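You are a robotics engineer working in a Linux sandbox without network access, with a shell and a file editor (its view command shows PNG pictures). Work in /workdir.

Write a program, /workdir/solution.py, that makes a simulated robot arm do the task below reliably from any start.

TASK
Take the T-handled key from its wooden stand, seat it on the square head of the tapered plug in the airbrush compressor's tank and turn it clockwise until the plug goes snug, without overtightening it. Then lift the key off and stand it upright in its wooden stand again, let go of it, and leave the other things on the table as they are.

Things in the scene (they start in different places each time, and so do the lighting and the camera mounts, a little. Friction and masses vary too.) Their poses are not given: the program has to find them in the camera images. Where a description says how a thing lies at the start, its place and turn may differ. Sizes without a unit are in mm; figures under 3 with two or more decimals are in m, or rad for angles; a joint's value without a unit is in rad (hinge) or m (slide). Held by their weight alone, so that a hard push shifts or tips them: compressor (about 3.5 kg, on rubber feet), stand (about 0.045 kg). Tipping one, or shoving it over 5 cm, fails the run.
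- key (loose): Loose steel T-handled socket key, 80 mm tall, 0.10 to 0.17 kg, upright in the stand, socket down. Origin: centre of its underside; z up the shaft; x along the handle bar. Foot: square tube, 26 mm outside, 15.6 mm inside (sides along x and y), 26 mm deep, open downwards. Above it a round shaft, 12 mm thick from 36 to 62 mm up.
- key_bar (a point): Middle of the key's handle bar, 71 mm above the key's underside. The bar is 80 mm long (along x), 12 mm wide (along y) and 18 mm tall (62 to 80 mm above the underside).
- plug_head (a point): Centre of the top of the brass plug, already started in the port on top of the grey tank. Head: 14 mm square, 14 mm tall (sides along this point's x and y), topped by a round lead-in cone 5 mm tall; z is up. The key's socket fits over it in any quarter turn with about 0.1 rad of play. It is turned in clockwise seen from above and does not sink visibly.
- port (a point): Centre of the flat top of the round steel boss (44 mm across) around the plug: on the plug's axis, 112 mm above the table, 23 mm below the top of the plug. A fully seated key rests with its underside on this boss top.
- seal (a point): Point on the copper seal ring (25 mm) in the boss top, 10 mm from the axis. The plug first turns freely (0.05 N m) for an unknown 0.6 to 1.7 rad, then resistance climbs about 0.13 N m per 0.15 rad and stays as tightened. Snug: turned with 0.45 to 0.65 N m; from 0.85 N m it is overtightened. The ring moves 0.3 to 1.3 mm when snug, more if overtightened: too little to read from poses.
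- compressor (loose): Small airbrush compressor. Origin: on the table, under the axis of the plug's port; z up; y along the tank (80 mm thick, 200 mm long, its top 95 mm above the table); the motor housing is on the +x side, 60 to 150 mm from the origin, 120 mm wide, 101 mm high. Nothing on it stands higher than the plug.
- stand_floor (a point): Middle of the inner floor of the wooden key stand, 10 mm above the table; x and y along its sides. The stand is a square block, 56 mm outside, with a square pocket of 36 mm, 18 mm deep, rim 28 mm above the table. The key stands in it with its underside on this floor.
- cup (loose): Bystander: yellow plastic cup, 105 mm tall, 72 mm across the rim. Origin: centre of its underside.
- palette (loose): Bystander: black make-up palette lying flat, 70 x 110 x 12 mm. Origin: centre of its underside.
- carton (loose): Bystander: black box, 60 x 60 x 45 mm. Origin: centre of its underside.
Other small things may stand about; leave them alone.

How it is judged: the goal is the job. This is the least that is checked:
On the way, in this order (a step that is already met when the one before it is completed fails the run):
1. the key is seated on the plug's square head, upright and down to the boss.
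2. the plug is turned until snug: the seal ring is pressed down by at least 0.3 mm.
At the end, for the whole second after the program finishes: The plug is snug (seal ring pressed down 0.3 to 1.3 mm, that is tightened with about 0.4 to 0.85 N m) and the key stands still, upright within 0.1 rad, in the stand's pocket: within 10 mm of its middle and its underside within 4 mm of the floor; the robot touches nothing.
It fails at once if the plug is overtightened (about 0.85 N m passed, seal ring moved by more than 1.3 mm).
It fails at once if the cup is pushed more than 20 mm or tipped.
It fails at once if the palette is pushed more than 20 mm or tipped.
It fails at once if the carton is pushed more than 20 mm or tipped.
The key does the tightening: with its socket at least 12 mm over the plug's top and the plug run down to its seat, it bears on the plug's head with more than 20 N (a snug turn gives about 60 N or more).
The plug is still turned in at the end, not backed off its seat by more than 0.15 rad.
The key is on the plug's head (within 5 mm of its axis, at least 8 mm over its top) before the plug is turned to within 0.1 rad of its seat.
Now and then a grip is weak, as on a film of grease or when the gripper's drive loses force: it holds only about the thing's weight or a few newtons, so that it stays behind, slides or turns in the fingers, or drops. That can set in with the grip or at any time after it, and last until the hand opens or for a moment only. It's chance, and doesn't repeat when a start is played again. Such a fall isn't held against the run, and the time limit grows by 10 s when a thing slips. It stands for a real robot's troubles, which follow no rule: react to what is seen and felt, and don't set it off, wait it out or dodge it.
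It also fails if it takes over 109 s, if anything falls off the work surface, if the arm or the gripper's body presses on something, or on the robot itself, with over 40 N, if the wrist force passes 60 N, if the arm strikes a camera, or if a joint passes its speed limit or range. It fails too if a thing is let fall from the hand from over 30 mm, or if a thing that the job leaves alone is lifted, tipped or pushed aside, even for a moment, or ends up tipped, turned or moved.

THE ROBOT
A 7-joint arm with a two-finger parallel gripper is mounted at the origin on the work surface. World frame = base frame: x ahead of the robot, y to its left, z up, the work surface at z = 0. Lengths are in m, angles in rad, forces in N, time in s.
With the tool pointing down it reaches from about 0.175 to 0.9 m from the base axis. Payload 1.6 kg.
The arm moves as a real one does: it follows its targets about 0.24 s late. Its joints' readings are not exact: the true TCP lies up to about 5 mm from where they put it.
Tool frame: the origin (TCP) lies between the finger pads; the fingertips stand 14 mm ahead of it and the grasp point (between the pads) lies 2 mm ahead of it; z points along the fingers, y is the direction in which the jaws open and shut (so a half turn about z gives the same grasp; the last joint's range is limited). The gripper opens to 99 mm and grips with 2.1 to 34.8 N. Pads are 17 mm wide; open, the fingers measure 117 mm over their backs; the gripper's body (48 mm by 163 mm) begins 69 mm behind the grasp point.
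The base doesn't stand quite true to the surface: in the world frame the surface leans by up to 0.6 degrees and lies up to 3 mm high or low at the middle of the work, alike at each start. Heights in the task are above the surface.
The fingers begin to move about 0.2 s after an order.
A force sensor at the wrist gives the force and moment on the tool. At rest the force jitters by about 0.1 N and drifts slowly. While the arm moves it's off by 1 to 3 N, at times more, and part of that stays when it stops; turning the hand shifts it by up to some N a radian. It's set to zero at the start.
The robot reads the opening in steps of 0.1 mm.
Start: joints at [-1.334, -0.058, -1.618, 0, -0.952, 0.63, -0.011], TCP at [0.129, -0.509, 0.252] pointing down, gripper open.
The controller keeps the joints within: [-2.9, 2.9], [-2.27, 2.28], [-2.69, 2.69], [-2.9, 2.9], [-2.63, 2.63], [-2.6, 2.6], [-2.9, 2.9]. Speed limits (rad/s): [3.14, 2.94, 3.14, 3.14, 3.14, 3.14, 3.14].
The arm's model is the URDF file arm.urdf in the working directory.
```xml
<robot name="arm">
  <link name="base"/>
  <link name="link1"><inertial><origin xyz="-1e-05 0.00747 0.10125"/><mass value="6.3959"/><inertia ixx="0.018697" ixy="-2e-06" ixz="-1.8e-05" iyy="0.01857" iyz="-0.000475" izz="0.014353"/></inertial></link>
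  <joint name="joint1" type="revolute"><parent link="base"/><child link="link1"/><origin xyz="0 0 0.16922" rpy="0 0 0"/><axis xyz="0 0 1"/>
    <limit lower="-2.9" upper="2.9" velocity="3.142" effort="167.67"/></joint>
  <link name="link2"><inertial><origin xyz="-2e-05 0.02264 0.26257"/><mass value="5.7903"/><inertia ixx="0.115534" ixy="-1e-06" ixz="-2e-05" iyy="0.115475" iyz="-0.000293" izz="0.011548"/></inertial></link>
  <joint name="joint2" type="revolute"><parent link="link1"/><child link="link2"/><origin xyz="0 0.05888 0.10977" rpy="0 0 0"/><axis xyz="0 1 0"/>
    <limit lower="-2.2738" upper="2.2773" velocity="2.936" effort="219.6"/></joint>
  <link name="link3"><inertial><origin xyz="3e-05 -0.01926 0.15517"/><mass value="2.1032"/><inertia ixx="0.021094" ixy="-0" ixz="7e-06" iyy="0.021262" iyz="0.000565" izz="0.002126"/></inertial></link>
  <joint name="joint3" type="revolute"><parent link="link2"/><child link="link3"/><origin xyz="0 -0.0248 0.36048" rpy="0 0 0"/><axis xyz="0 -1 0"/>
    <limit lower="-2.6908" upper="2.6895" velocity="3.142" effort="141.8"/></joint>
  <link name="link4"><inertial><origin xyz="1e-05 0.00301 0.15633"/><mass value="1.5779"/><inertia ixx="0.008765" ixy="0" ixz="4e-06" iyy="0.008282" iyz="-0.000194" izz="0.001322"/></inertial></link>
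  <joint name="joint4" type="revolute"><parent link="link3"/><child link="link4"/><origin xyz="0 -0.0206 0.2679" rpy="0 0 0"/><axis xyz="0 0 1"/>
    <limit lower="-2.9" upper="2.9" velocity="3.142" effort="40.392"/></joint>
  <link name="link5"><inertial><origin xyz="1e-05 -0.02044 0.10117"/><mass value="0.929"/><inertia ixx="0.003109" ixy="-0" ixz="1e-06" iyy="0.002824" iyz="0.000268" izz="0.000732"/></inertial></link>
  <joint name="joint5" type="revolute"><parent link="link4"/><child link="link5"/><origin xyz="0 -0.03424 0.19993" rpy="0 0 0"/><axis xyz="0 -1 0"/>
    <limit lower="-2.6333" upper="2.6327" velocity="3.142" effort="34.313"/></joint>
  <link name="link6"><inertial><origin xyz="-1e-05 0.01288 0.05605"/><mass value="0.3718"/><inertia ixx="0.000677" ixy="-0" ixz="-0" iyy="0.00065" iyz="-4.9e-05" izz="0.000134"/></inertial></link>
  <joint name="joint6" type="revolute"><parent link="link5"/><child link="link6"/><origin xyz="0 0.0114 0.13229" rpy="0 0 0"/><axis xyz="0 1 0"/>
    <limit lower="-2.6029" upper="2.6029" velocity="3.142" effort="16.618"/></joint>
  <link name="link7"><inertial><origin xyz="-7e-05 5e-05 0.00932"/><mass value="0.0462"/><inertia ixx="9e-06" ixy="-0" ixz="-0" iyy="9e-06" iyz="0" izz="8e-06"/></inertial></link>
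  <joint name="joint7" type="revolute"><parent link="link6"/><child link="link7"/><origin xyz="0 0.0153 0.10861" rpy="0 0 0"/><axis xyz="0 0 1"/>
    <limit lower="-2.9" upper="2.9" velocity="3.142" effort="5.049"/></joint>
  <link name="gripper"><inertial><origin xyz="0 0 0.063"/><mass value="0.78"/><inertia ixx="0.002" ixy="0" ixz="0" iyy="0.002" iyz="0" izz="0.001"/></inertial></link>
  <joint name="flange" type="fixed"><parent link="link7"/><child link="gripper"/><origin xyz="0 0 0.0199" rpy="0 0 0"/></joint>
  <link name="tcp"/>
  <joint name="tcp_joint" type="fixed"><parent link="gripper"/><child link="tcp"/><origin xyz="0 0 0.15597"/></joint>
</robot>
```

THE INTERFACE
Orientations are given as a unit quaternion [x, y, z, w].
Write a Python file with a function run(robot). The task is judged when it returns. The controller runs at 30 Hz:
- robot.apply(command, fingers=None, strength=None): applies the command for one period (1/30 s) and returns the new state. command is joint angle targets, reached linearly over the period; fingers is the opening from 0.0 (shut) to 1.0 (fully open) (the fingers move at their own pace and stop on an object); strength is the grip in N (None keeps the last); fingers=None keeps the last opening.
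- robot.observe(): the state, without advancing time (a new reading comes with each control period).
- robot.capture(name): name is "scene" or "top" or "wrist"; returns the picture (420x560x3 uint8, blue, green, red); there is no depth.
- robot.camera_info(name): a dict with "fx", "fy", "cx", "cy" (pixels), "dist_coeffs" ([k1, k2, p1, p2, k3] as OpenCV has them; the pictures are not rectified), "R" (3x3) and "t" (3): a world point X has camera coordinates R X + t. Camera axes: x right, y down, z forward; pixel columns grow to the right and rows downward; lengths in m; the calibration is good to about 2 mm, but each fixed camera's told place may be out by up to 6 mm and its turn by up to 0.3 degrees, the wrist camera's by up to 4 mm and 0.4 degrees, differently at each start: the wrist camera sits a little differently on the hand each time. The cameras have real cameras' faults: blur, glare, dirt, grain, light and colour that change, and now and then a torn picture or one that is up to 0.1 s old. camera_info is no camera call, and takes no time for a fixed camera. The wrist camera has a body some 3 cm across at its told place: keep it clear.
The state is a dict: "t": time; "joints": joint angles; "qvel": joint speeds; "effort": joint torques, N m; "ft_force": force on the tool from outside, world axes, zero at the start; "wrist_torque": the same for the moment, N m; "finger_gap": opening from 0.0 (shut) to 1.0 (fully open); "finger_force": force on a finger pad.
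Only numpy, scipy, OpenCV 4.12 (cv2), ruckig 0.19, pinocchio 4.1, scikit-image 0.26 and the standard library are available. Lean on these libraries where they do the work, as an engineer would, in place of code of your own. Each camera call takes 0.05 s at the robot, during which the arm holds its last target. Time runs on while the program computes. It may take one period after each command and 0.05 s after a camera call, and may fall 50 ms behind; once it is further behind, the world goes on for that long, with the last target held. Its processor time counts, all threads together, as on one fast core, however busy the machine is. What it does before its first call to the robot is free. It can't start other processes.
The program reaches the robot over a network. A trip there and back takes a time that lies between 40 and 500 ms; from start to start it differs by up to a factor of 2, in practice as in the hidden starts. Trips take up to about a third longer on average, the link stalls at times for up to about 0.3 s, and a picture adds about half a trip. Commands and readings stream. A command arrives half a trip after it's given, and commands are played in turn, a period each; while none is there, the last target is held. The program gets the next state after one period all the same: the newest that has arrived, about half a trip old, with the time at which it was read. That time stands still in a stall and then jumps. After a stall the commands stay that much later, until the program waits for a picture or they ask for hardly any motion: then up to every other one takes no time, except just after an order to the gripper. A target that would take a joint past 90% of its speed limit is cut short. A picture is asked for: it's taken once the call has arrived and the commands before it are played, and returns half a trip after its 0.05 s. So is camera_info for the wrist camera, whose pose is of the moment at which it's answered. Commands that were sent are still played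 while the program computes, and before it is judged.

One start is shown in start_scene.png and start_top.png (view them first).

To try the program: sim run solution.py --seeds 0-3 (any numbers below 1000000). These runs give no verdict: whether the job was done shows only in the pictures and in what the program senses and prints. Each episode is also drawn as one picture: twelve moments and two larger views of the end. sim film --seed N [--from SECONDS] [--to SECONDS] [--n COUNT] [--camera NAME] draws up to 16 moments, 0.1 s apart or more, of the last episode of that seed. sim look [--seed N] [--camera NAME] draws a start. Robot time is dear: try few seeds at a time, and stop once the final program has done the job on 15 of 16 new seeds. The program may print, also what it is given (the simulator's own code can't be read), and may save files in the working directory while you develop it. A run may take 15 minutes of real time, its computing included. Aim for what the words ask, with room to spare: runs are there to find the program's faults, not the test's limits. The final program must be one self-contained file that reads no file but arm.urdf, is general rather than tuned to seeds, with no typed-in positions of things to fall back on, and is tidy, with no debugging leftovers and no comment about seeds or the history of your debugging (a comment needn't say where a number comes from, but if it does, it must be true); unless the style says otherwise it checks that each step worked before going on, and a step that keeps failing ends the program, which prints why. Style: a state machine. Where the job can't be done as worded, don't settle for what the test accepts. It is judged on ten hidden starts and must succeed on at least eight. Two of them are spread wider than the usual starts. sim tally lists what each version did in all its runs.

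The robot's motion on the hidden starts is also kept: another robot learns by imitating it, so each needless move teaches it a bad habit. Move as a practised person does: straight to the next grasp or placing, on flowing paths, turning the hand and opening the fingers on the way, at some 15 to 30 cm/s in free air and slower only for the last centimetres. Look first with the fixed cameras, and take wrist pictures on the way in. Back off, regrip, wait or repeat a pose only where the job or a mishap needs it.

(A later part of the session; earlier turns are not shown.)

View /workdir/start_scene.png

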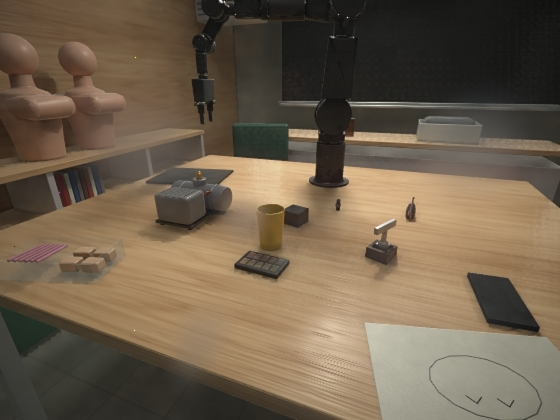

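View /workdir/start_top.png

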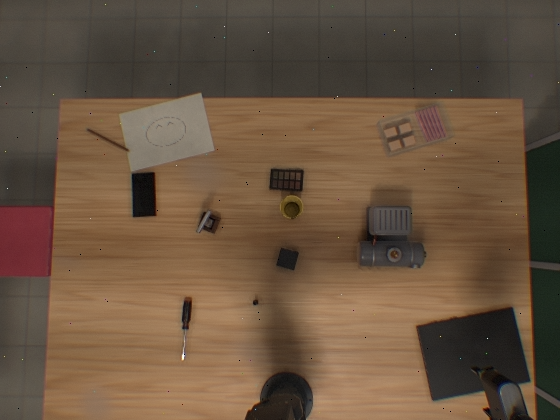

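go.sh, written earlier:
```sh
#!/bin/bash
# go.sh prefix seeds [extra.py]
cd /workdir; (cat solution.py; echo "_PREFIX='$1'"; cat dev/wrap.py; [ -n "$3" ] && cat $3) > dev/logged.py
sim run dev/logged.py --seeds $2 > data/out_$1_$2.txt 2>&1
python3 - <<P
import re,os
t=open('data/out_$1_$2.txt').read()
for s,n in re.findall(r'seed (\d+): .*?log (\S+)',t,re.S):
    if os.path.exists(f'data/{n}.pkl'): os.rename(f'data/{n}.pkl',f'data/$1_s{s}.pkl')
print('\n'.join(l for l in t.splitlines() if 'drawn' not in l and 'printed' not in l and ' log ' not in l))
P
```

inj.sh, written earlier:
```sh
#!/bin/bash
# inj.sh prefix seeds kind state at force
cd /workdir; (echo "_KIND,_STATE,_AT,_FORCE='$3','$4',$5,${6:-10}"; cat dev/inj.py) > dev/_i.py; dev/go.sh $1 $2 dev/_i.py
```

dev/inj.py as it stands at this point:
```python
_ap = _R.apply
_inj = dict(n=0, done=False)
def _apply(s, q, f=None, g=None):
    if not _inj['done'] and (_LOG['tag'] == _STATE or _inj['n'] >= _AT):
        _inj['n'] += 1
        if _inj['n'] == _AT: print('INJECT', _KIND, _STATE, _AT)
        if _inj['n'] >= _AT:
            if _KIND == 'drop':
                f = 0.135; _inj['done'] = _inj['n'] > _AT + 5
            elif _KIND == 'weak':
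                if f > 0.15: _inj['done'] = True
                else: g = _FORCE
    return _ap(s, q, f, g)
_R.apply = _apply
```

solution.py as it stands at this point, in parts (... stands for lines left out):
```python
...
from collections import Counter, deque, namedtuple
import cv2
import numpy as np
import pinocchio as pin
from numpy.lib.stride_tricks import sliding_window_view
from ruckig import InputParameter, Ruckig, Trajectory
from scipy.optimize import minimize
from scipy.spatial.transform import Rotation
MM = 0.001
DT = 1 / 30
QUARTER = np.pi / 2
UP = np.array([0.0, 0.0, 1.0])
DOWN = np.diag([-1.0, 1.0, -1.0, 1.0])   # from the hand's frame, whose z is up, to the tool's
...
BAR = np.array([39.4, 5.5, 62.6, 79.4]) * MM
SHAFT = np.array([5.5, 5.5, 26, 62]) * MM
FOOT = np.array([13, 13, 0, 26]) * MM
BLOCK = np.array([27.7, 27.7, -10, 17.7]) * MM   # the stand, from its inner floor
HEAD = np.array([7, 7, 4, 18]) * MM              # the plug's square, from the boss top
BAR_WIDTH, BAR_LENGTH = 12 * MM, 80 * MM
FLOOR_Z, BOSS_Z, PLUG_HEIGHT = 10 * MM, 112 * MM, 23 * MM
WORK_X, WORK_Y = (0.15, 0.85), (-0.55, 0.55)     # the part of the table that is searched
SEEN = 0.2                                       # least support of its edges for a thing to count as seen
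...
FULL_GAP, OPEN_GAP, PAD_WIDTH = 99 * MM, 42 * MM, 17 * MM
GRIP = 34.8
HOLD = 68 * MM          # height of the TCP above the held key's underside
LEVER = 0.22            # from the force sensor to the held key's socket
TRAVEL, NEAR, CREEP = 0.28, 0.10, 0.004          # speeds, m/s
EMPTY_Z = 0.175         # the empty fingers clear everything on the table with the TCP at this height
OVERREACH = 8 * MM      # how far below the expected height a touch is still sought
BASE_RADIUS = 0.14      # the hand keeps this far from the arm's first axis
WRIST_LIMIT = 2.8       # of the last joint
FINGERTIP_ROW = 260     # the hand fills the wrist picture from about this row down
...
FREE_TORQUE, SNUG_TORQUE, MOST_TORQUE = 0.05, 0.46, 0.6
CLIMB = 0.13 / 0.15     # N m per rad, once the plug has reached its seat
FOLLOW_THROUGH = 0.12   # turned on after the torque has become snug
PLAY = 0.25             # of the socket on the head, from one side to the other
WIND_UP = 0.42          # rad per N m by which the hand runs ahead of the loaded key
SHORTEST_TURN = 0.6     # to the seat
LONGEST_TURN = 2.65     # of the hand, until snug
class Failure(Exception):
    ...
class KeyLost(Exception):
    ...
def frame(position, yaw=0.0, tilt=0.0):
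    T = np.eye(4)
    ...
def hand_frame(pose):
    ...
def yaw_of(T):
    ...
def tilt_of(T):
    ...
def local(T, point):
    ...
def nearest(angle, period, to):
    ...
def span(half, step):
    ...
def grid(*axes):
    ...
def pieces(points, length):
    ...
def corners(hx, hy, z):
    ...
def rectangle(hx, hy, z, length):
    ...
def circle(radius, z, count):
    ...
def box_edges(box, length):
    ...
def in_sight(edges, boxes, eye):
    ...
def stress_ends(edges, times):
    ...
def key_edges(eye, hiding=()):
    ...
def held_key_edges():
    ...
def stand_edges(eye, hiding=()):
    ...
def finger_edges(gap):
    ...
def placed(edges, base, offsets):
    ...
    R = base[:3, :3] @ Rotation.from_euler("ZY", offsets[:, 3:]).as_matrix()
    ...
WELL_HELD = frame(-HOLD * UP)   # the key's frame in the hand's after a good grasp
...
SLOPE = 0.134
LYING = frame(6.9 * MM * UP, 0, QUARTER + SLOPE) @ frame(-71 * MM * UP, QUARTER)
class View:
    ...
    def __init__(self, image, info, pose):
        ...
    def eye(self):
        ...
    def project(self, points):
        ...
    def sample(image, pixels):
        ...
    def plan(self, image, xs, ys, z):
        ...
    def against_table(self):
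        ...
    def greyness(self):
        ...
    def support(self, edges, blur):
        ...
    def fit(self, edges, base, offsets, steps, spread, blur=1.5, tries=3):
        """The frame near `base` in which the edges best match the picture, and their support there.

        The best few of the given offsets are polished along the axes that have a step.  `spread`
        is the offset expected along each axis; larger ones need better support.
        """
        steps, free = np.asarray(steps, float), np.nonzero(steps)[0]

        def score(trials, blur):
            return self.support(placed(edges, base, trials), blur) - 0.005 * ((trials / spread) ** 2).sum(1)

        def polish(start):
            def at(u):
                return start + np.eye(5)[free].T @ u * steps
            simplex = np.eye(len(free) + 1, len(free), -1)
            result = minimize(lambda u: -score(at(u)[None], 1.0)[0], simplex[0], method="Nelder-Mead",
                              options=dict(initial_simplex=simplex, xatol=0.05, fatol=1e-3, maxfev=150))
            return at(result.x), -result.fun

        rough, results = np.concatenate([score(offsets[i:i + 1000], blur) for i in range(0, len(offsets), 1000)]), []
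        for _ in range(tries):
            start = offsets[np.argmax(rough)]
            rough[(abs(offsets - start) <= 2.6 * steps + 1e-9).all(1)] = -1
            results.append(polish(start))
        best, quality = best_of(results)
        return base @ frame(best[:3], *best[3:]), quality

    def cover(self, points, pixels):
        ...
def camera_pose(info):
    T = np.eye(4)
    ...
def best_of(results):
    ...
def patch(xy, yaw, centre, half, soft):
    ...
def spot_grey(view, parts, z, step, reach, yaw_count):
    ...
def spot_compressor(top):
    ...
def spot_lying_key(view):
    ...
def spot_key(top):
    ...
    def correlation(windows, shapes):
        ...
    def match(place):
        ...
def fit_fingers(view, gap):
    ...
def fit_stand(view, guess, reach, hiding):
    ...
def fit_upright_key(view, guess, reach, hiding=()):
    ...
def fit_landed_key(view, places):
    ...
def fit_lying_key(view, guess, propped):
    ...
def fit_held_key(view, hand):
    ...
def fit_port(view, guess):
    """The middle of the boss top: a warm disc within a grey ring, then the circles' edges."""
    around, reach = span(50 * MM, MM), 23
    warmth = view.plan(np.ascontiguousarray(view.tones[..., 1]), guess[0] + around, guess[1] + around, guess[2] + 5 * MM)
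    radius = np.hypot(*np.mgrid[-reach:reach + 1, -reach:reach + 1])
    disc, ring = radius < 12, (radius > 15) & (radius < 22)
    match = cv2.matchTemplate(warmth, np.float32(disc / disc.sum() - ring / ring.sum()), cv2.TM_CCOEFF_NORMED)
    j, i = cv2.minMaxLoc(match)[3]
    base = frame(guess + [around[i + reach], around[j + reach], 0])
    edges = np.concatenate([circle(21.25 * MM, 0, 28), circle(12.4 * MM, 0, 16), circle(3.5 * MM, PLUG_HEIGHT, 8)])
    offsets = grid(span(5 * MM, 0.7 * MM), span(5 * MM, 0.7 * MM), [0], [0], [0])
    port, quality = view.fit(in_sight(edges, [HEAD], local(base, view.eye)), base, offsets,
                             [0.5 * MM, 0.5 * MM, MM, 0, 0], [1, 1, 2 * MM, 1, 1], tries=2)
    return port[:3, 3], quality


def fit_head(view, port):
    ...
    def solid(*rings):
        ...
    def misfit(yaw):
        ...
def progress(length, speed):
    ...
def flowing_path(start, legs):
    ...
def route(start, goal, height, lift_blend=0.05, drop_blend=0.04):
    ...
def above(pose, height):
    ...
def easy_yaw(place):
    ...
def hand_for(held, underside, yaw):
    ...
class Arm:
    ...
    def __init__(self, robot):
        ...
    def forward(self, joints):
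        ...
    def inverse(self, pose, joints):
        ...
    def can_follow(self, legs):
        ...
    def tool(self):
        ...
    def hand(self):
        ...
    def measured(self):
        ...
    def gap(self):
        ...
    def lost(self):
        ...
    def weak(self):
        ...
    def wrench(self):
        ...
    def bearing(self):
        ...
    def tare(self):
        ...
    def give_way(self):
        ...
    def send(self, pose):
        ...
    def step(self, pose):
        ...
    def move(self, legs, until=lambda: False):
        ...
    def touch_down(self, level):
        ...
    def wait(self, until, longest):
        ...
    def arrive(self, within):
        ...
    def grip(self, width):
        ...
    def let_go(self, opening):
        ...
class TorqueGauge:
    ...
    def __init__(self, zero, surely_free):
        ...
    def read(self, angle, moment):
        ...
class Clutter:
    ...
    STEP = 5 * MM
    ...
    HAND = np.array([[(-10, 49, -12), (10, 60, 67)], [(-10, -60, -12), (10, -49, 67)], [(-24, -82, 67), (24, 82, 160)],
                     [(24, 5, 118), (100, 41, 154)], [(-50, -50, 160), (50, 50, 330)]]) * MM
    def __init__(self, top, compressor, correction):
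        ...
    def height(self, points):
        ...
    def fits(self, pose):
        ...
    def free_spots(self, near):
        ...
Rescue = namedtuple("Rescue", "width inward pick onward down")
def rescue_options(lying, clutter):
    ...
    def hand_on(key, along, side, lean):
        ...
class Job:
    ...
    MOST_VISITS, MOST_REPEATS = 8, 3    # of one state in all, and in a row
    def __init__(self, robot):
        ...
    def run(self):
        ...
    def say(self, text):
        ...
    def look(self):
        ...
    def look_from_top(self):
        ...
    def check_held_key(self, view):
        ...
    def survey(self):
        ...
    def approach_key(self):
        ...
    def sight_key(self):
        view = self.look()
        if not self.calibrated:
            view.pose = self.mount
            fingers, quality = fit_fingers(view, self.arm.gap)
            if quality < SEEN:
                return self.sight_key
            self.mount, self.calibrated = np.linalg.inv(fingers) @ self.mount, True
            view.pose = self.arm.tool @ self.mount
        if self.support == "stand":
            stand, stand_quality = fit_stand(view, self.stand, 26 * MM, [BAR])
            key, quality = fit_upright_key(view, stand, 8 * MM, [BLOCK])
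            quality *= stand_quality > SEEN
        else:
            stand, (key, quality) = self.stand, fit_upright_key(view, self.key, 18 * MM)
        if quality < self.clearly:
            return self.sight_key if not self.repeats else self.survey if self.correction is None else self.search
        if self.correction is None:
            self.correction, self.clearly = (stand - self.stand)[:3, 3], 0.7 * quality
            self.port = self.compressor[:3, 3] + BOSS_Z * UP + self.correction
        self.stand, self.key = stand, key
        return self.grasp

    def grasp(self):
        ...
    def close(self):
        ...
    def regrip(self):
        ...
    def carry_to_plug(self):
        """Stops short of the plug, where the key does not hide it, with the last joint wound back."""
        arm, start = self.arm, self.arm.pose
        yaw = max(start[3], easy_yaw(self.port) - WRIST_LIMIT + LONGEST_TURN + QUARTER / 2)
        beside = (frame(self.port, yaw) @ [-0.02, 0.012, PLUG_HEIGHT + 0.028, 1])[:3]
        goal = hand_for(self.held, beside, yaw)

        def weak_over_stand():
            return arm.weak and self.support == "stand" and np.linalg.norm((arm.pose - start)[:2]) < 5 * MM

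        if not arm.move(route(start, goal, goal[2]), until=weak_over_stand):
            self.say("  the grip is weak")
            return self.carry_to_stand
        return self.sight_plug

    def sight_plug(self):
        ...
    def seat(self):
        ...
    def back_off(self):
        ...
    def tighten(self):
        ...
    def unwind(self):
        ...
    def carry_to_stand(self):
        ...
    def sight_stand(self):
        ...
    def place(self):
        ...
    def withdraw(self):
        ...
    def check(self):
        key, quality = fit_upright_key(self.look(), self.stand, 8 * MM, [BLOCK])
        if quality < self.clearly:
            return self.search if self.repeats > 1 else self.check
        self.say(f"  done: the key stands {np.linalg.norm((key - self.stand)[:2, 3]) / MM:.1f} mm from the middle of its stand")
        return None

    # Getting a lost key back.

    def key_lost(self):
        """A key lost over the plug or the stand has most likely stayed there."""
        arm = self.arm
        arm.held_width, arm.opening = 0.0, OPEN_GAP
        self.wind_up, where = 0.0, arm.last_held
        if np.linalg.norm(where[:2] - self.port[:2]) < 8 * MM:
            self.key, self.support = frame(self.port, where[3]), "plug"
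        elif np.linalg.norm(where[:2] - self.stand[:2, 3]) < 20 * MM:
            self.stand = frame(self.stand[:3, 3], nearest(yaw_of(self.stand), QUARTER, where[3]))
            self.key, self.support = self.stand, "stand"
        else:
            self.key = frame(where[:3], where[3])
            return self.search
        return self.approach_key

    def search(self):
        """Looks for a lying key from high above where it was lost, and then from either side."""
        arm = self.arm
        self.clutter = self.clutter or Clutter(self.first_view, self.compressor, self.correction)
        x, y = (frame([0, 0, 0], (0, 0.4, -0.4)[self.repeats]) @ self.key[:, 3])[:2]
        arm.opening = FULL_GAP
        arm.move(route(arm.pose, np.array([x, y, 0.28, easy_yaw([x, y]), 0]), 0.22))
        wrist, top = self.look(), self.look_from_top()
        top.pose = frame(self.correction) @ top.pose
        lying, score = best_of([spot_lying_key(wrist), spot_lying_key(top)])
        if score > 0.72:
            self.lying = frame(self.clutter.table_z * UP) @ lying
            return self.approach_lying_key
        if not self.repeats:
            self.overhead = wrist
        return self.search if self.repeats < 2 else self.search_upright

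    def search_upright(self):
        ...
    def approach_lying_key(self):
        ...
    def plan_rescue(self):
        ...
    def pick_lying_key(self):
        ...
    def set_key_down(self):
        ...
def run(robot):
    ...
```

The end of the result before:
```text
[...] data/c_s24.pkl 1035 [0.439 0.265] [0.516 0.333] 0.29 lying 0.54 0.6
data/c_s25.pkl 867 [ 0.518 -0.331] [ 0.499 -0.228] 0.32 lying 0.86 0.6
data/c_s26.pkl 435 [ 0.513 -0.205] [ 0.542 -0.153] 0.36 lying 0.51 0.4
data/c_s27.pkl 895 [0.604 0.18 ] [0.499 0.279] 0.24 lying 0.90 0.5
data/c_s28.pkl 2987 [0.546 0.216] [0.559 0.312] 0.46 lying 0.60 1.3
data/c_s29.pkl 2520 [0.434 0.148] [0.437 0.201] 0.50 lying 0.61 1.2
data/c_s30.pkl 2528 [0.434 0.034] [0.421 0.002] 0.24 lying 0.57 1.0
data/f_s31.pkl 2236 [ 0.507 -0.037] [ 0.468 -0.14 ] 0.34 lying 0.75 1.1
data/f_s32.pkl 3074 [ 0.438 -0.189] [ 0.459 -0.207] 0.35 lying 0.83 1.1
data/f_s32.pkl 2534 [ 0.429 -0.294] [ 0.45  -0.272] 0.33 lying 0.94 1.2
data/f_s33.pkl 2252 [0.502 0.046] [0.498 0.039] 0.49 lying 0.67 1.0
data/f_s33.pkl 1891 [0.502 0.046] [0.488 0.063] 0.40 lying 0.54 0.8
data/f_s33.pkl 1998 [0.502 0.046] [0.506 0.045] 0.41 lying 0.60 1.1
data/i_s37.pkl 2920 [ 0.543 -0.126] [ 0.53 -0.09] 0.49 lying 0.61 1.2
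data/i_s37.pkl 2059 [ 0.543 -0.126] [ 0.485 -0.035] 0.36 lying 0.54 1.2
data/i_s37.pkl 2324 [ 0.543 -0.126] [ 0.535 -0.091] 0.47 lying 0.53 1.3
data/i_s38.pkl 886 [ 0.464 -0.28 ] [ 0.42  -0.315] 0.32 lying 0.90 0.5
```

```bash
cd /workdir && python3 - <<'P'
s=open('solution.py').read()
def rep(a,b):
    global s
    assert s.count(a)==1,a
    s=s.replace(a,b)
rep('''            key, quality = fit_upright_key(view, stand, 8 * MM, [BLOCK])
            quality *= stand_quality > SEEN
        else:
            stand, (key, quality) = self.stand, fit_upright_key(view, self.key, 18 * MM)
        if quality < self.clearly:
            return self.sight_key if not self.repeats else self.survey if self.correction is None else self.search
''','''            key, quality = fit_upright_key(view, stand, 8 * MM, [BLOCK])
        else:
            stand, stand_quality = self.stand, 1.0
            key, quality = fit_upright_key(view, self.key, 18 * MM)
        if quality < self.clearly or stand_quality < SEEN:
            if not self.repeats:
                return self.sight_key
            return self.survey if self.correction is None else self.search
''')
rep('''        self.say(f"  done: the key stands {np.linalg.norm((key - self.stand)[:2, 3]) / MM:.1f} mm from the middle of its stand")
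''','''        off_centre = np.linalg.norm((key - self.stand)[:2, 3])
        self.say(f"  done: the key stands {off_centre / MM:.1f} mm from the middle of its stand")
''')
rep('''    warmth = view.plan(np.ascontiguousarray(view.tones[..., 1]), guess[0] + around, guess[1] + around, guess[2] + 5 * MM)
''','''    warmth = view.plan(view.tones[..., 1].copy(), guess[0] + around, guess[1] + around, guess[2] + 5 * MM)
''')
rep('''        rough, results = np.concatenate([score(offsets[i:i + 1000], blur) for i in range(0, len(offsets), 1000)]), []
''','''        rough = np.concatenate([score(offsets[i:i + 1000], blur) for i in range(0, len(offsets), 1000)])
        results = []
''')
open('solution.py','w').write(s)
P
awk 'length>120{print FILENAME":"FNR": "length}' solution.py; python3 -m pyflakes solution.py 2>&1 | head
python3 - <<'P'
import re,collections
s=open('/workdir/solution.py').read()
c=collections.Counter(re.findall(r'[A-Za-z_][A-Za-z_0-9]*',re.sub(r'#.*|""".*?"""','',re.sub(r'""".*?"""','',s,flags=re.S))))
for n in set(re.findall(r'def (\w+)',s))|set(re.findall(r'\b[A-Z][A-Z_]+\b',s))|set(re.findall(r'self\.(\w+)',s)):
    if c[n]<2: print('once',n)
P
cat > dev/t8.py <<'P'
# kinematics over wide layouts with an ideal robot
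import sys; sys.path.insert(0,'.')
from solution import *
rng=np.random.default_rng(1)
class R:
    def __init__(s): s.q=np.array([-1.334,-0.058,-1.618,0,-0.952,0.63,-0.011]); s.v=0; s.m=np.zeros(7); s.n=0
    def observe(s): return dict(joints=s.q,finger_gap=.4,finger_force=0,ft_force=np.zeros(3),wrist_torque=np.zeros(3),t=0)
    def apply(s,q,f,g): s.v=max(s.v,abs(q-s.q).max()*30); s.q=q.copy(); s.m=np.maximum(s.m,abs(q)); s.n+=1; return s.observe()
V=[];M=[];Z=[]
for i in range(300):
    def pl():
        while True:
            p=np.array([rng.uniform(.27,.75),rng.uniform(-.48,.48),0])
            if .3<np.hypot(*p[:2])<.8: return p
    st,po=pl(),pl()+BOSS_Z*UP; ky,hy=rng.uniform(-3.14,3.14,2); r=R(); a=Arm(r)
    yaw=nearest(ky,np.pi,easy_yaw(st)); a.move(route(a.pose,hand_for(WELL_HELD,st+.065*UP,yaw),EMPTY_Z,drop_blend=.1)); a.move([(hand_for(WELL_HELD,st+.01*UP,yaw),NEAR,0)])
    yaw=max(a.pose[3],easy_yaw(po)-WRIST_LIMIT+LONGEST_TURN+QUARTER/2); g=hand_for(WELL_HELD,po+.051*UP,yaw); a.move(route(a.pose,g,g[2]))
    yaw=nearest(hy,QUARTER,yaw); a.move([(hand_for(WELL_HELD,po,yaw),.2,0)]); a.move([(hand_for(WELL_HELD,po,yaw-LONGEST_TURN),.12,0)]); q7=a.joints[6]
    y=nearest(ky,np.pi,np.clip(a.pose[3],easy_yaw(st)-1,easy_yaw(st)+1)); a.move(route(a.pose,hand_for(WELL_HELD,st+.07*UP,y),.231))
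    err=np.linalg.norm(a.hand[:3,3]-a.pose[:3]); V.append(r.v); M.append(r.m); Z.append((q7,err))
    if r.v>2.3 or (r.m>a.model.upperPositionLimit-.05).any() or err>1e-3: print(st.round(2),po.round(2),round(r.v,2),r.m.round(2),err)
print(max(V),np.max(M,0).round(2),np.max(Z,0))
P
python3 dev/t8.py
```

```text
once INTER_LINEAR
once LOCAL_WORLD_ALIGNED
once INTER_AREA
once TCP
once BORDER_REPLICATE
[0.44 0.23 0.  ] [ 0.32 -0.42  0.11] 0.99 [1.33 0.62 2.11 0.   1.18 0.63 3.07] 1.1102230246251565e-16
[0.55 0.31 0.  ] [ 0.66 -0.11  0.11] 1.21 [1.33 0.54 2.04 0.   1.14 0.75 2.93] 6.206335383118183e-17
2.2550900775277682 [1.33 0.93 2.34 0.   1.35 0.95 3.07] [2.78598076e+00 4.07921987e-16]
```

```bash
cd /workdir && python3 - <<'P'
s=open('solution.py').read()
a='''        arm, start = self.arm, self.arm.pose
        yaw = max(start[3], easy_yaw(self.port) - WRIST_LIMIT + LONGEST_TURN + QUARTER / 2)
'''
assert a in s
s=s.replace(a,'''        arm, start, easy = self.arm, self.arm.pose, easy_yaw(self.port)
        yaw = np.clip(start[3], easy - WRIST_LIMIT + LONGEST_TURN + QUARTER / 2, easy + 1.8)
''')
open('solution.py','w').write(s)
t=open('dev/t8.py').read()
t=t.replace("max(a.pose[3],easy_yaw(po)-WRIST_LIMIT+LONGEST_TURN+QUARTER/2)","np.clip(a.pose[3],easy_yaw(po)-WRIST_LIMIT+LONGEST_TURN+QUARTER/2,easy_yaw(po)+1.8)")
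open('dev/t8.py','w').write(t)
P
python3 dev/t8.py; dev/go.sh j 39-40
```

```text
2.2550900775277682 [1.33 0.93 2.34 0.   1.35 0.95 2.79] [2.78598076e+00 4.07921987e-16]
seed 39: ran (28.57 s, 0.82 s of it while the program computed)
  peaks (forces smoothed over 0.04 s; joint_speed as a share of its limit): {'wrist_N': 10.1, 'joint_speed': 0.36}
      0.1 s  survey
                spot_compressor [582.0, 128.0, 0.0] yaw -0.31 tilt 0.000 0.84
                spot_key [526.0, -246.0, 10.0] yaw -0.42 tilt 0.000 1.07
      0.5 s  approach_key
      3.0 s  sight_key
                fit_fingers [-2.0, -1.1, 0.2] yaw 0.00 tilt -0.000 0.70
                fit_stand [524.2, -246.7, 4.3] yaw -0.34 tilt -0.000 0.56
                fit_upright_key [524.6, -246.1, 4.3] yaw -0.43 tilt -0.000 0.49
      3.8 s  grasp
      5.0 s  close
      5.8 s  carry_to_plug
      8.4 s  sight_plug
                fit_held_key [-1.2, 0.4, -71.6] yaw 0.00 tilt 0.003 0.43
                fit_port [581.2, 128.0, 106.0] 0.64
                fit_head 0.19634954084936207 0.37
      9.2 s  seat
     13.5 s  tighten
     17.4 s    snug at 0.53 N m after 1.69 rad
     17.4 s  carry_to_stand
     21.1 s  sight_stand
                fit_held_key [-0.7, 0.1, -70.2] yaw 0.00 tilt 0.003 0.51
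                fit_stand [523.8, -247.0, 2.9] yaw -0.34 tilt -0.000 0.55
     22.0 s  place
                touch 0.1
     25.2 s  withdraw
     26.4 s  check
                fit_upright_key [523.7, -247.3, 4.3] yaw -0.34 tilt -0.000 0.48
     27.2 s    done: the key stands 0.3 mm from the middle of its stand
seed 40: ran (27.92 s, 0.85 s of it while the program computed)
  peaks (forces smoothed over 0.04 s; joint_speed as a share of its limit): {'wrist_N': 11.2, 'joint_speed': 0.29}
      0.1 s  survey
                spot_compressor [474.0, 194.0, 0.0] yaw -0.63 tilt 0.000 0.86
                spot_key [494.0, -202.0, 10.0] yaw -0.21 tilt 0.000 1.07
      0.6 s  approach_key
      3.0 s  sight_key
                fit_fingers [0.3, 3.3, 3.5] yaw -0.01 tilt -0.000 0.71
                fit_stand [496.6, -199.3, 3.3] yaw -0.21 tilt -0.000 0.58
                fit_upright_key [497.3, -201.7, 3.3] yaw -0.17 tilt -0.000 0.54
      3.8 s  grasp
      5.0 s  close
      5.8 s  carry_to_plug
      8.5 s  sight_plug
                fit_held_key [-1.3, 0.4, -69.7] yaw 0.00 tilt 0.006 0.54
                fit_port [476.5, 192.2, 105.0] 0.64
                fit_head 1.0799224746714913 0.30
      9.2 s  seat
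     13.0 s  tighten
     16.9 s    snug at 0.53 N m after 2.10 rad
     16.9 s  carry_to_stand
     20.7 s  sight_stand
                fit_held_key [-0.8, 0.2, -68.9] yaw 0.00 tilt 0.001 0.51
                fit_stand [496.3, -199.5, 1.7] yaw -0.22 tilt -0.000 0.59
     21.4 s  place
                touch 0.1
     24.6 s  withdraw
     25.9 s  check
                fit_upright_key [495.2, -199.4, 3.3] yaw -0.23 tilt -0.000 0.55
     26.6 s    done: the key stands 1.1 mm from the middle of its stand
2 run
```

```bash
cd /workdir && sim film --seed 40 --n 16; python3 dev/plot.py data/j_s40.pkl 0 28
```

```text
picture: /workdir/pics/part_3_40.png
```

View /workdir/pics/part_3_40.png

View /workdir/data/m.png

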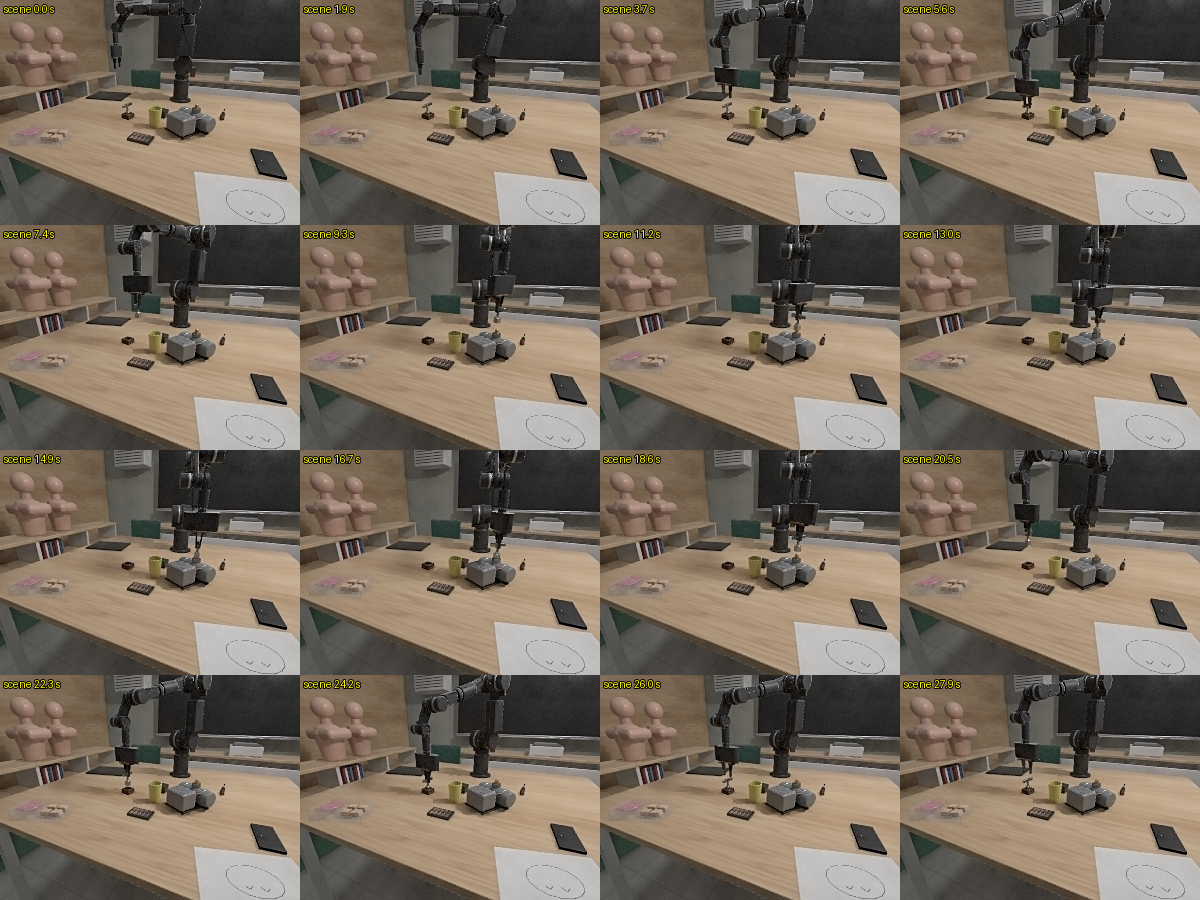

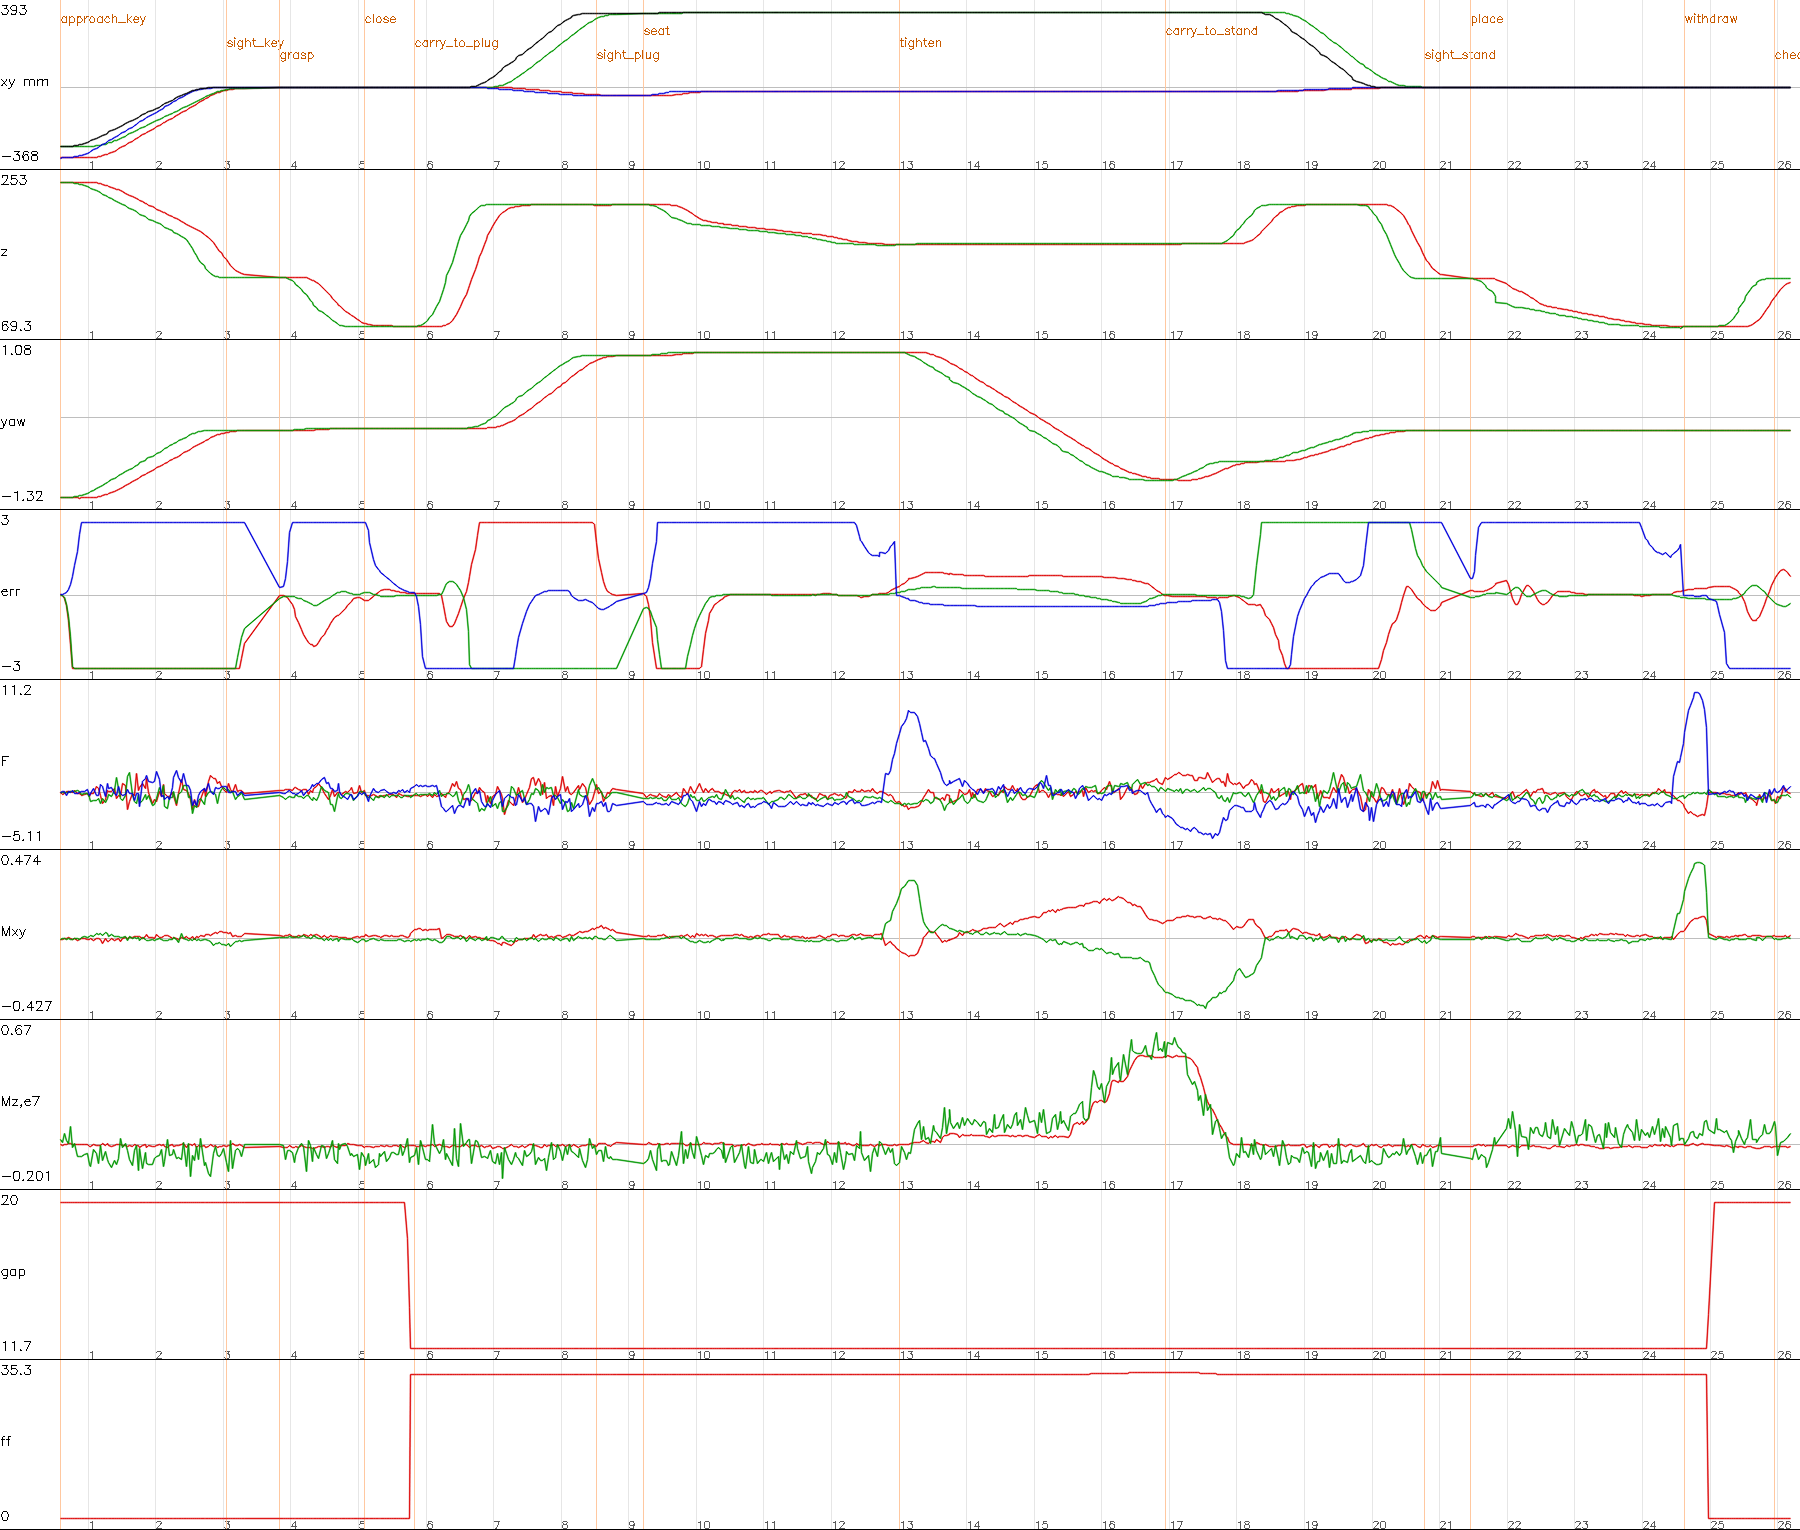

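```bash
cd /workdir && sed -i "s/_inj\['n'\] > _AT + 5/_inj['n'] > _AT + _FORCE/" dev/inj.py && dev/inj.sh k 41 drop carry_to_stand 18 25 | grep -v "spot_\|fit_fin"; dev/inj.sh k 42 weak tighten 85 3 | grep -v "spot_\|fit_fin";  dev/inj.sh k 43 weak carry_to_plug 45 2.1 | grep -v "spot_\|fit_fin"
```

```text
seed 41: ran (30.67 s, 1.46 s of it while the program computed)
  peaks (forces smoothed over 0.04 s; joint_speed as a share of its limit): {'wrist_N': 9.27, 'joint_speed': 0.23}
      0.1 s  survey
      0.6 s  approach_key
      4.2 s  sight_key
                fit_stand [617.5, 116.9, 5.3] yaw 0.11 tilt -0.000 0.52
                fit_upright_key [617.8, 117.1, 5.3] yaw 0.04 tilt -0.000 0.48
      5.4 s  grasp
      6.8 s  close
      7.5 s  carry_to_plug
     10.0 s  sight_plug
                fit_held_key [-2.8, 0.2, -74.6] yaw 0.00 tilt 0.027 0.48
                fit_port [501.6, -167.7, 105.7] 0.55
                fit_head 0.6217735460229799 0.22
     10.8 s  seat
     14.9 s  tighten
     18.2 s    snug at 0.52 N m after 1.54 rad
     18.2 s  carry_to_stand
    INJECT drop carry_to_stand 18
     20.4 s  key_lost
     20.4 s  search
     22.8 s  search
     25.3 s  search
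     28.9 s  search_upright
                fit_upright_key [527.3, -103.9, -4.7] yaw -1.52 tilt -0.000 0.28
                fit_landed_key [527.3, -103.9, -4.7] yaw -1.52 tilt -0.000 0.28
    Stopped: the key is lost, and is not to be seen on the open table.
1 run
seed 42: ran (35.25 s, 0.82 s of it while the program computed)
  peaks (forces smoothed over 0.04 s; joint_speed as a share of its limit): {'wrist_N': 11.15, 'joint_speed': 0.28}
      0.1 s  survey
      0.6 s  approach_key
      4.4 s  sight_key
                fit_stand [579.9, 204.3, 4.1] yaw 0.33 tilt -0.000 0.51
                fit_upright_key [579.4, 203.2, 4.1] yaw 0.37 tilt -0.000 0.50
      5.3 s  grasp
      6.7 s  close
      7.5 s  carry_to_plug
     10.5 s  sight_plug
                fit_held_key [-0.1, 0.2, -68.0] yaw 0.00 tilt -0.007 0.37
                fit_port [517.5, -276.8, 106.1] 0.50
                fit_head 0.8508480103472356 0.25
     11.4 s  seat
     16.5 s  tighten
    INJECT weak tighten 85
     19.9 s  unwind
     21.4 s  regrip
     22.0 s  close
     22.6 s  tighten
     23.8 s    snug at 0.51 N m after 0.35 rad
     23.8 s  carry_to_stand
     27.9 s  sight_stand
                fit_held_key [0.1, 0.2, -69.0] yaw -0.00 tilt -0.005 0.49
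                fit_stand [579.5, 204.0, 3.7] yaw 0.33 tilt -0.000 0.53
     28.8 s  place
                touch 0.9
     31.9 s  withdraw
     33.1 s  check
                fit_upright_key [580.0, 203.8, 4.1] yaw 0.31 tilt -0.000 0.48
     33.9 s    done: the key stands 0.6 mm from the middle of its stand
1 run
seed 43: ran (31.14 s, 0.78 s of it while the program computed)
  peaks (forces smoothed over 0.04 s; joint_speed as a share of its limit): {'wrist_N': 12.22, 'joint_speed': 0.31}
      0.1 s  survey
      0.6 s  approach_key
      4.2 s  sight_key
                fit_stand [458.8, 206.1, 4.9] yaw -0.31 tilt -0.000 0.49
                fit_upright_key [459.1, 207.8, 4.9] yaw -0.37 tilt -0.000 0.53
      5.2 s  grasp
      6.4 s  close
      7.2 s  carry_to_plug
    INJECT weak carry_to_plug 45
     10.0 s  sight_plug
                fit_held_key [-0.8, 0.1, -70.1] yaw 0.00 tilt -0.000 0.53
                fit_port [501.0, -222.7, 105.2] 0.56
                fit_head 0.2945243112740431 0.27
     11.0 s  seat
     15.0 s  regrip
     15.6 s  close
     16.2 s  tighten
     19.4 s    snug at 0.52 N m after 1.46 rad
     19.4 s  carry_to_stand
     23.4 s  sight_stand
                fit_held_key [0.2, -0.4, -67.2] yaw 0.00 tilt -0.008 0.48
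                fit_stand [459.0, 205.2, 5.7] yaw -0.30 tilt -0.000 0.44
     24.3 s  place
                touch -0.7
     27.7 s  withdraw
     29.0 s  check
                fit_upright_key [458.3, 205.2, 4.9] yaw -0.31 tilt -0.000 0.52
     29.7 s    done: the key stands 0.7 mm from the middle of its stand
1 run
```

```bash
cd /workdir && python3 - <<'P'
import pickle,numpy as np,cv2
D=pickle.load(open('data/k_s41.pkl','rb'))
for l in D['log']:
    if 18.9<l['t']<20.5: print('%.2f'%l['t'],(l['tcp'][:3,3]*1000).round(0),'gap %.1f'%(l['finger_gap']*99),'%.3f'%l['opening'],round(l['finger_force'],1))
cv2.imwrite('data/m0.png',np.hstack([p['im'] for p in D['pics'] if p['name']=='search' and p['cam']=='wrist']))
P
```

View /workdir/data/m0.png

```text
18.94 [ 501. -165.  175.] gap 11.7 0.135 34.8
18.98 [ 501. -165.  175.] gap 11.7 0.135 34.8
19.01 [ 501. -165.  175.] gap 11.7 0.135 34.8
19.04 [ 501. -165.  175.] gap 11.7 0.135 34.8
19.07 [ 501. -165.  175.] gap 11.7 0.135 34.8
19.10 [ 501. -165.  175.] gap 11.7 0.135 34.8
19.13 [ 501. -165.  175.] gap 11.7 0.135 34.7
19.17 [ 501. -165.  175.] gap 11.7 0.135 34.7
19.20 [ 501. -165.  175.] gap 11.7 0.135 34.7
19.22 [ 501. -165.  175.] gap 12.2 0.135 1.6
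19.25 [ 501. -165.  176.] gap 12.7 0.135 0.0
19.28 [ 501. -165.  176.] gap 13.0 0.135 0.1
19.33 [ 501. -166.  176.] gap 13.3 0.135 0.0
19.38 [ 501. -166.  176.] gap 13.3 0.135 0.0
19.41 [ 501. -166.  177.] gap 13.3 0.135 0.0
19.45 [ 501. -166.  177.] gap 13.3 0.135 0.0
19.48 [ 501. -165.  178.] gap 13.3 0.135 0.0
19.52 [ 501. -165.  179.] gap 13.3 0.135 0.0
19.54 [ 501. -165.  180.] gap 13.3 0.135 0.0
19.57 [ 501. -165.  182.] gap 13.3 0.135 0.0
19.61 [ 501. -165.  184.] gap 13.3 0.135 0.0
19.64 [ 501. -166.  186.] gap 13.3 0.135 0.0
19.68 [ 501. -166.  189.] gap 13.3 0.135 0.0
19.71 [ 501. -166.  192.] gap 13.3 0.000 0.0
19.74 [ 501. -166.  195.] gap 13.3 0.000 0.0
19.77 [ 501. -166.  198.] gap 13.3 0.000 0.0
19.81 [ 502. -166.  201.] gap 13.3 0.000 0.0
19.84 [ 502. -166.  204.] gap 13.3 0.000 0.0
19.88 [ 502. -166.  207.] gap 13.3 0.000 0.0
19.89 [ 502. -165.  209.] gap 13.3 0.000 0.0
19.89 [ 502. -165.  209.] gap 13.3 0.000 0.0
19.92 [ 502. -165.  211.] gap 13.3 0.000 0.0
19.95 [ 502. -165.  214.] gap 13.3 0.000 0.0
20.04 [ 504. -161.  219.] gap 13.3 0.000 0.0
20.07 [ 505. -159.  221.] gap 13.3 0.000 0.0
20.11 [ 506. -157.  222.] gap 13.0 0.000 0.0
20.13 [ 506. -154.  222.] gap 10.3 0.000 0.0
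20.17 [ 508. -150.  223.] gap 5.4 0.000 0.0
20.20 [ 510. -146.  223.] gap 2.6 0.000 0.0
20.23 [ 512. -141.  224.] gap 1.3 0.000 0.0
20.27 [ 514. -135.  224.] gap 0.6 0.000 0.0
20.30 [ 516. -129.  224.] gap 0.4 0.000 0.0
20.33 [ 519. -123.  224.] gap 0.4 0.000 0.0
20.37 [ 522. -116.  224.] gap 0.4 0.000 0.0
20.40 [ 525. -109.  224.] gap 0.4 0.000 0.0
20.45 [530. -97. 225.] gap 0.4 0.000 0.0
20.48 [533. -89. 225.] gap 0.4 1.000 0.0
```

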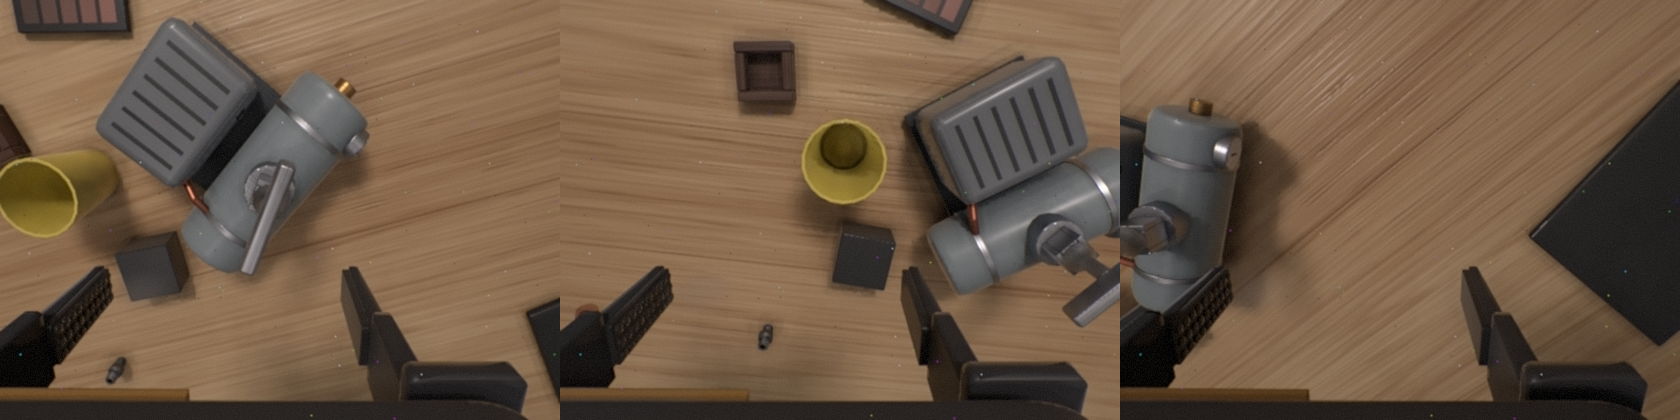

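```bash
cd /workdir && python3 - <<'P'
s=open('solution.py').read()
a=s.index("    def key_lost(self):"); b=s.index("    def search(self):")
s=s[:a]+'''    def key_lost(self):
        """A key missed just after leaving the plug, or over the plug or the stand, has most likely stayed there."""
        arm, where = self.arm, self.arm.last_held
        arm.held_width, arm.opening = 0.0, OPEN_GAP
        from_plug, from_stand = (np.linalg.norm((where[:3] - place)[:2]) for place in (self.port, self.stand[:3, 3]))
        if self.support == "plug" and from_plug < 40 * MM:
            self.key = frame(self.port, yaw_of(self.key) + self.wind_up / 2)
        elif from_plug < 8 * MM:
            self.key, self.support = frame(self.port, where[3]), "plug"
        elif from_stand < 20 * MM:
            self.stand = frame(self.stand[:3, 3], nearest(yaw_of(self.stand), QUARTER, where[3]))
            self.key, self.support = self.stand, "stand"
        else:
            self.key = frame(where[:3], where[3])
            return self.search
        return self.approach_key

'''+s[b:]
open('solution.py','w').write(s)
P
grep -n "wind_up" solution.py; dev/inj.sh k 41 drop carry_to_stand 18 25 | grep -v "spot_\|fit_fin"; dev/inj.sh k 44 drop carry_to_plug 5 15 | grep -v "spot_\|fit_fin"
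```

```text
790:        self.wind_up = 0.0          # by how much the hand must turn back to unload the key
884:        self.held, self.wind_up = WELL_HELD, 0.0
975:            self.key, self.wind_up = frame(axis, arm.measured[3]), WIND_UP * torque + PLAY / 3
1000:        self.key = self.key @ frame([0, 0, 0], prised + self.wind_up)
1013:        unloaded = arm.pose + [0, 0, 0, self.wind_up, 0]
1035:        self.key, self.support, self.wind_up = self.stand, "stand", 0.0
1062:            self.key = frame(self.port, yaw_of(self.key) + self.wind_up / 2)
seed 41: ran (35.04 s, 0.97 s of it while the program computed)
  peaks (forces smoothed over 0.04 s; joint_speed as a share of its limit): {'wrist_N': 10.93, 'joint_speed': 0.23}
      0.1 s  survey
      0.6 s  approach_key
      4.2 s  sight_key
                fit_stand [617.5, 116.9, 5.3] yaw 0.11 tilt -0.000 0.52
                fit_upright_key [617.8, 117.1, 5.3] yaw 0.04 tilt -0.000 0.48
      5.4 s  grasp
      6.8 s  close
      7.5 s  carry_to_plug
     10.0 s  sight_plug
                fit_held_key [-2.7, 0.1, -74.2] yaw 0.00 tilt 0.027 0.48
                fit_port [501.6, -167.7, 105.7] 0.55
                fit_head 0.6217735460229799 0.21
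     10.8 s  seat
     14.9 s  tighten
     18.1 s    snug at 0.52 N m after 1.53 rad
     18.1 s  carry_to_stand
    INJECT drop carry_to_stand 18
     20.4 s  key_lost
     20.4 s  approach_key
     21.6 s  sight_key
                fit_upright_key [501.1, -165.8, 105.7] yaw -0.66 tilt -0.000 0.41
     22.4 s  grasp
     23.7 s  close
     24.5 s  carry_to_stand
     27.3 s  sight_stand
                fit_held_key [-0.4, 0.3, -69.2] yaw 0.00 tilt 0.008 0.50
                fit_stand [617.0, 116.6, 4.1] yaw 0.10 tilt -0.000 0.51
     27.9 s  place
                touch -1.0
     31.6 s  withdraw
     32.9 s  check
                fit_upright_key [616.9, 116.6, 5.3] yaw 0.09 tilt -0.000 0.46
     33.6 s    done: the key stands 0.1 mm from the middle of its stand
1 run
seed 44: ran (36.91 s, 1.06 s of it while the program computed)
  peaks (forces smoothed over 0.04 s; joint_speed as a share of its limit): {'wrist_N': 11.08, 'joint_speed': 0.3}
      0.1 s  survey
      0.5 s  approach_key
      3.8 s  sight_key
                fit_stand [420.1, 153.5, 2.1] yaw -0.20 tilt -0.000 0.57
                fit_upright_key [420.8, 155.5, 2.1] yaw -0.07 tilt -0.000 0.51
      4.7 s  grasp
      6.0 s  close
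      6.7 s  carry_to_plug
    INJECT drop carry_to_plug 5
      7.5 s    the grip is weak
      7.5 s  carry_to_stand
      8.1 s  key_lost
      8.1 s  approach_key
      8.8 s  sight_key
                fit_stand [421.1, 153.6, 3.6] yaw -0.21 tilt -0.000 0.56
                fit_upright_key [420.0, 155.2, 3.6] yaw -0.06 tilt -0.000 0.48
      9.5 s  grasp
     10.6 s  close
     11.3 s  carry_to_plug
     14.1 s  sight_plug
                fit_held_key [-1.1, 0.2, -72.2] yaw -0.00 tilt 0.023 0.43
     14.9 s    the key has moved in the fingers
                fit_port [457.8, -271.2, 104.3] 0.61
                fit_head 1.1453723216212786 0.34
     14.9 s  seat
     19.4 s  regrip
     20.7 s  close
     21.2 s  tighten
     25.8 s    snug at 0.50 N m after 2.37 rad
     25.8 s  carry_to_stand
     29.7 s  sight_stand
                fit_held_key [-0.2, 0.3, -68.0] yaw 0.00 tilt 0.004 0.51
                fit_stand [420.8, 153.5, 3.9] yaw -0.21 tilt -0.000 0.52
     30.5 s  place
                touch -0.1
     33.7 s  withdraw
     34.9 s  check
                fit_upright_key [419.9, 154.3, 3.6] yaw -0.20 tilt -0.000 0.48
     35.5 s    done: the key stands 1.2 mm from the middle of its stand
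1 run
```

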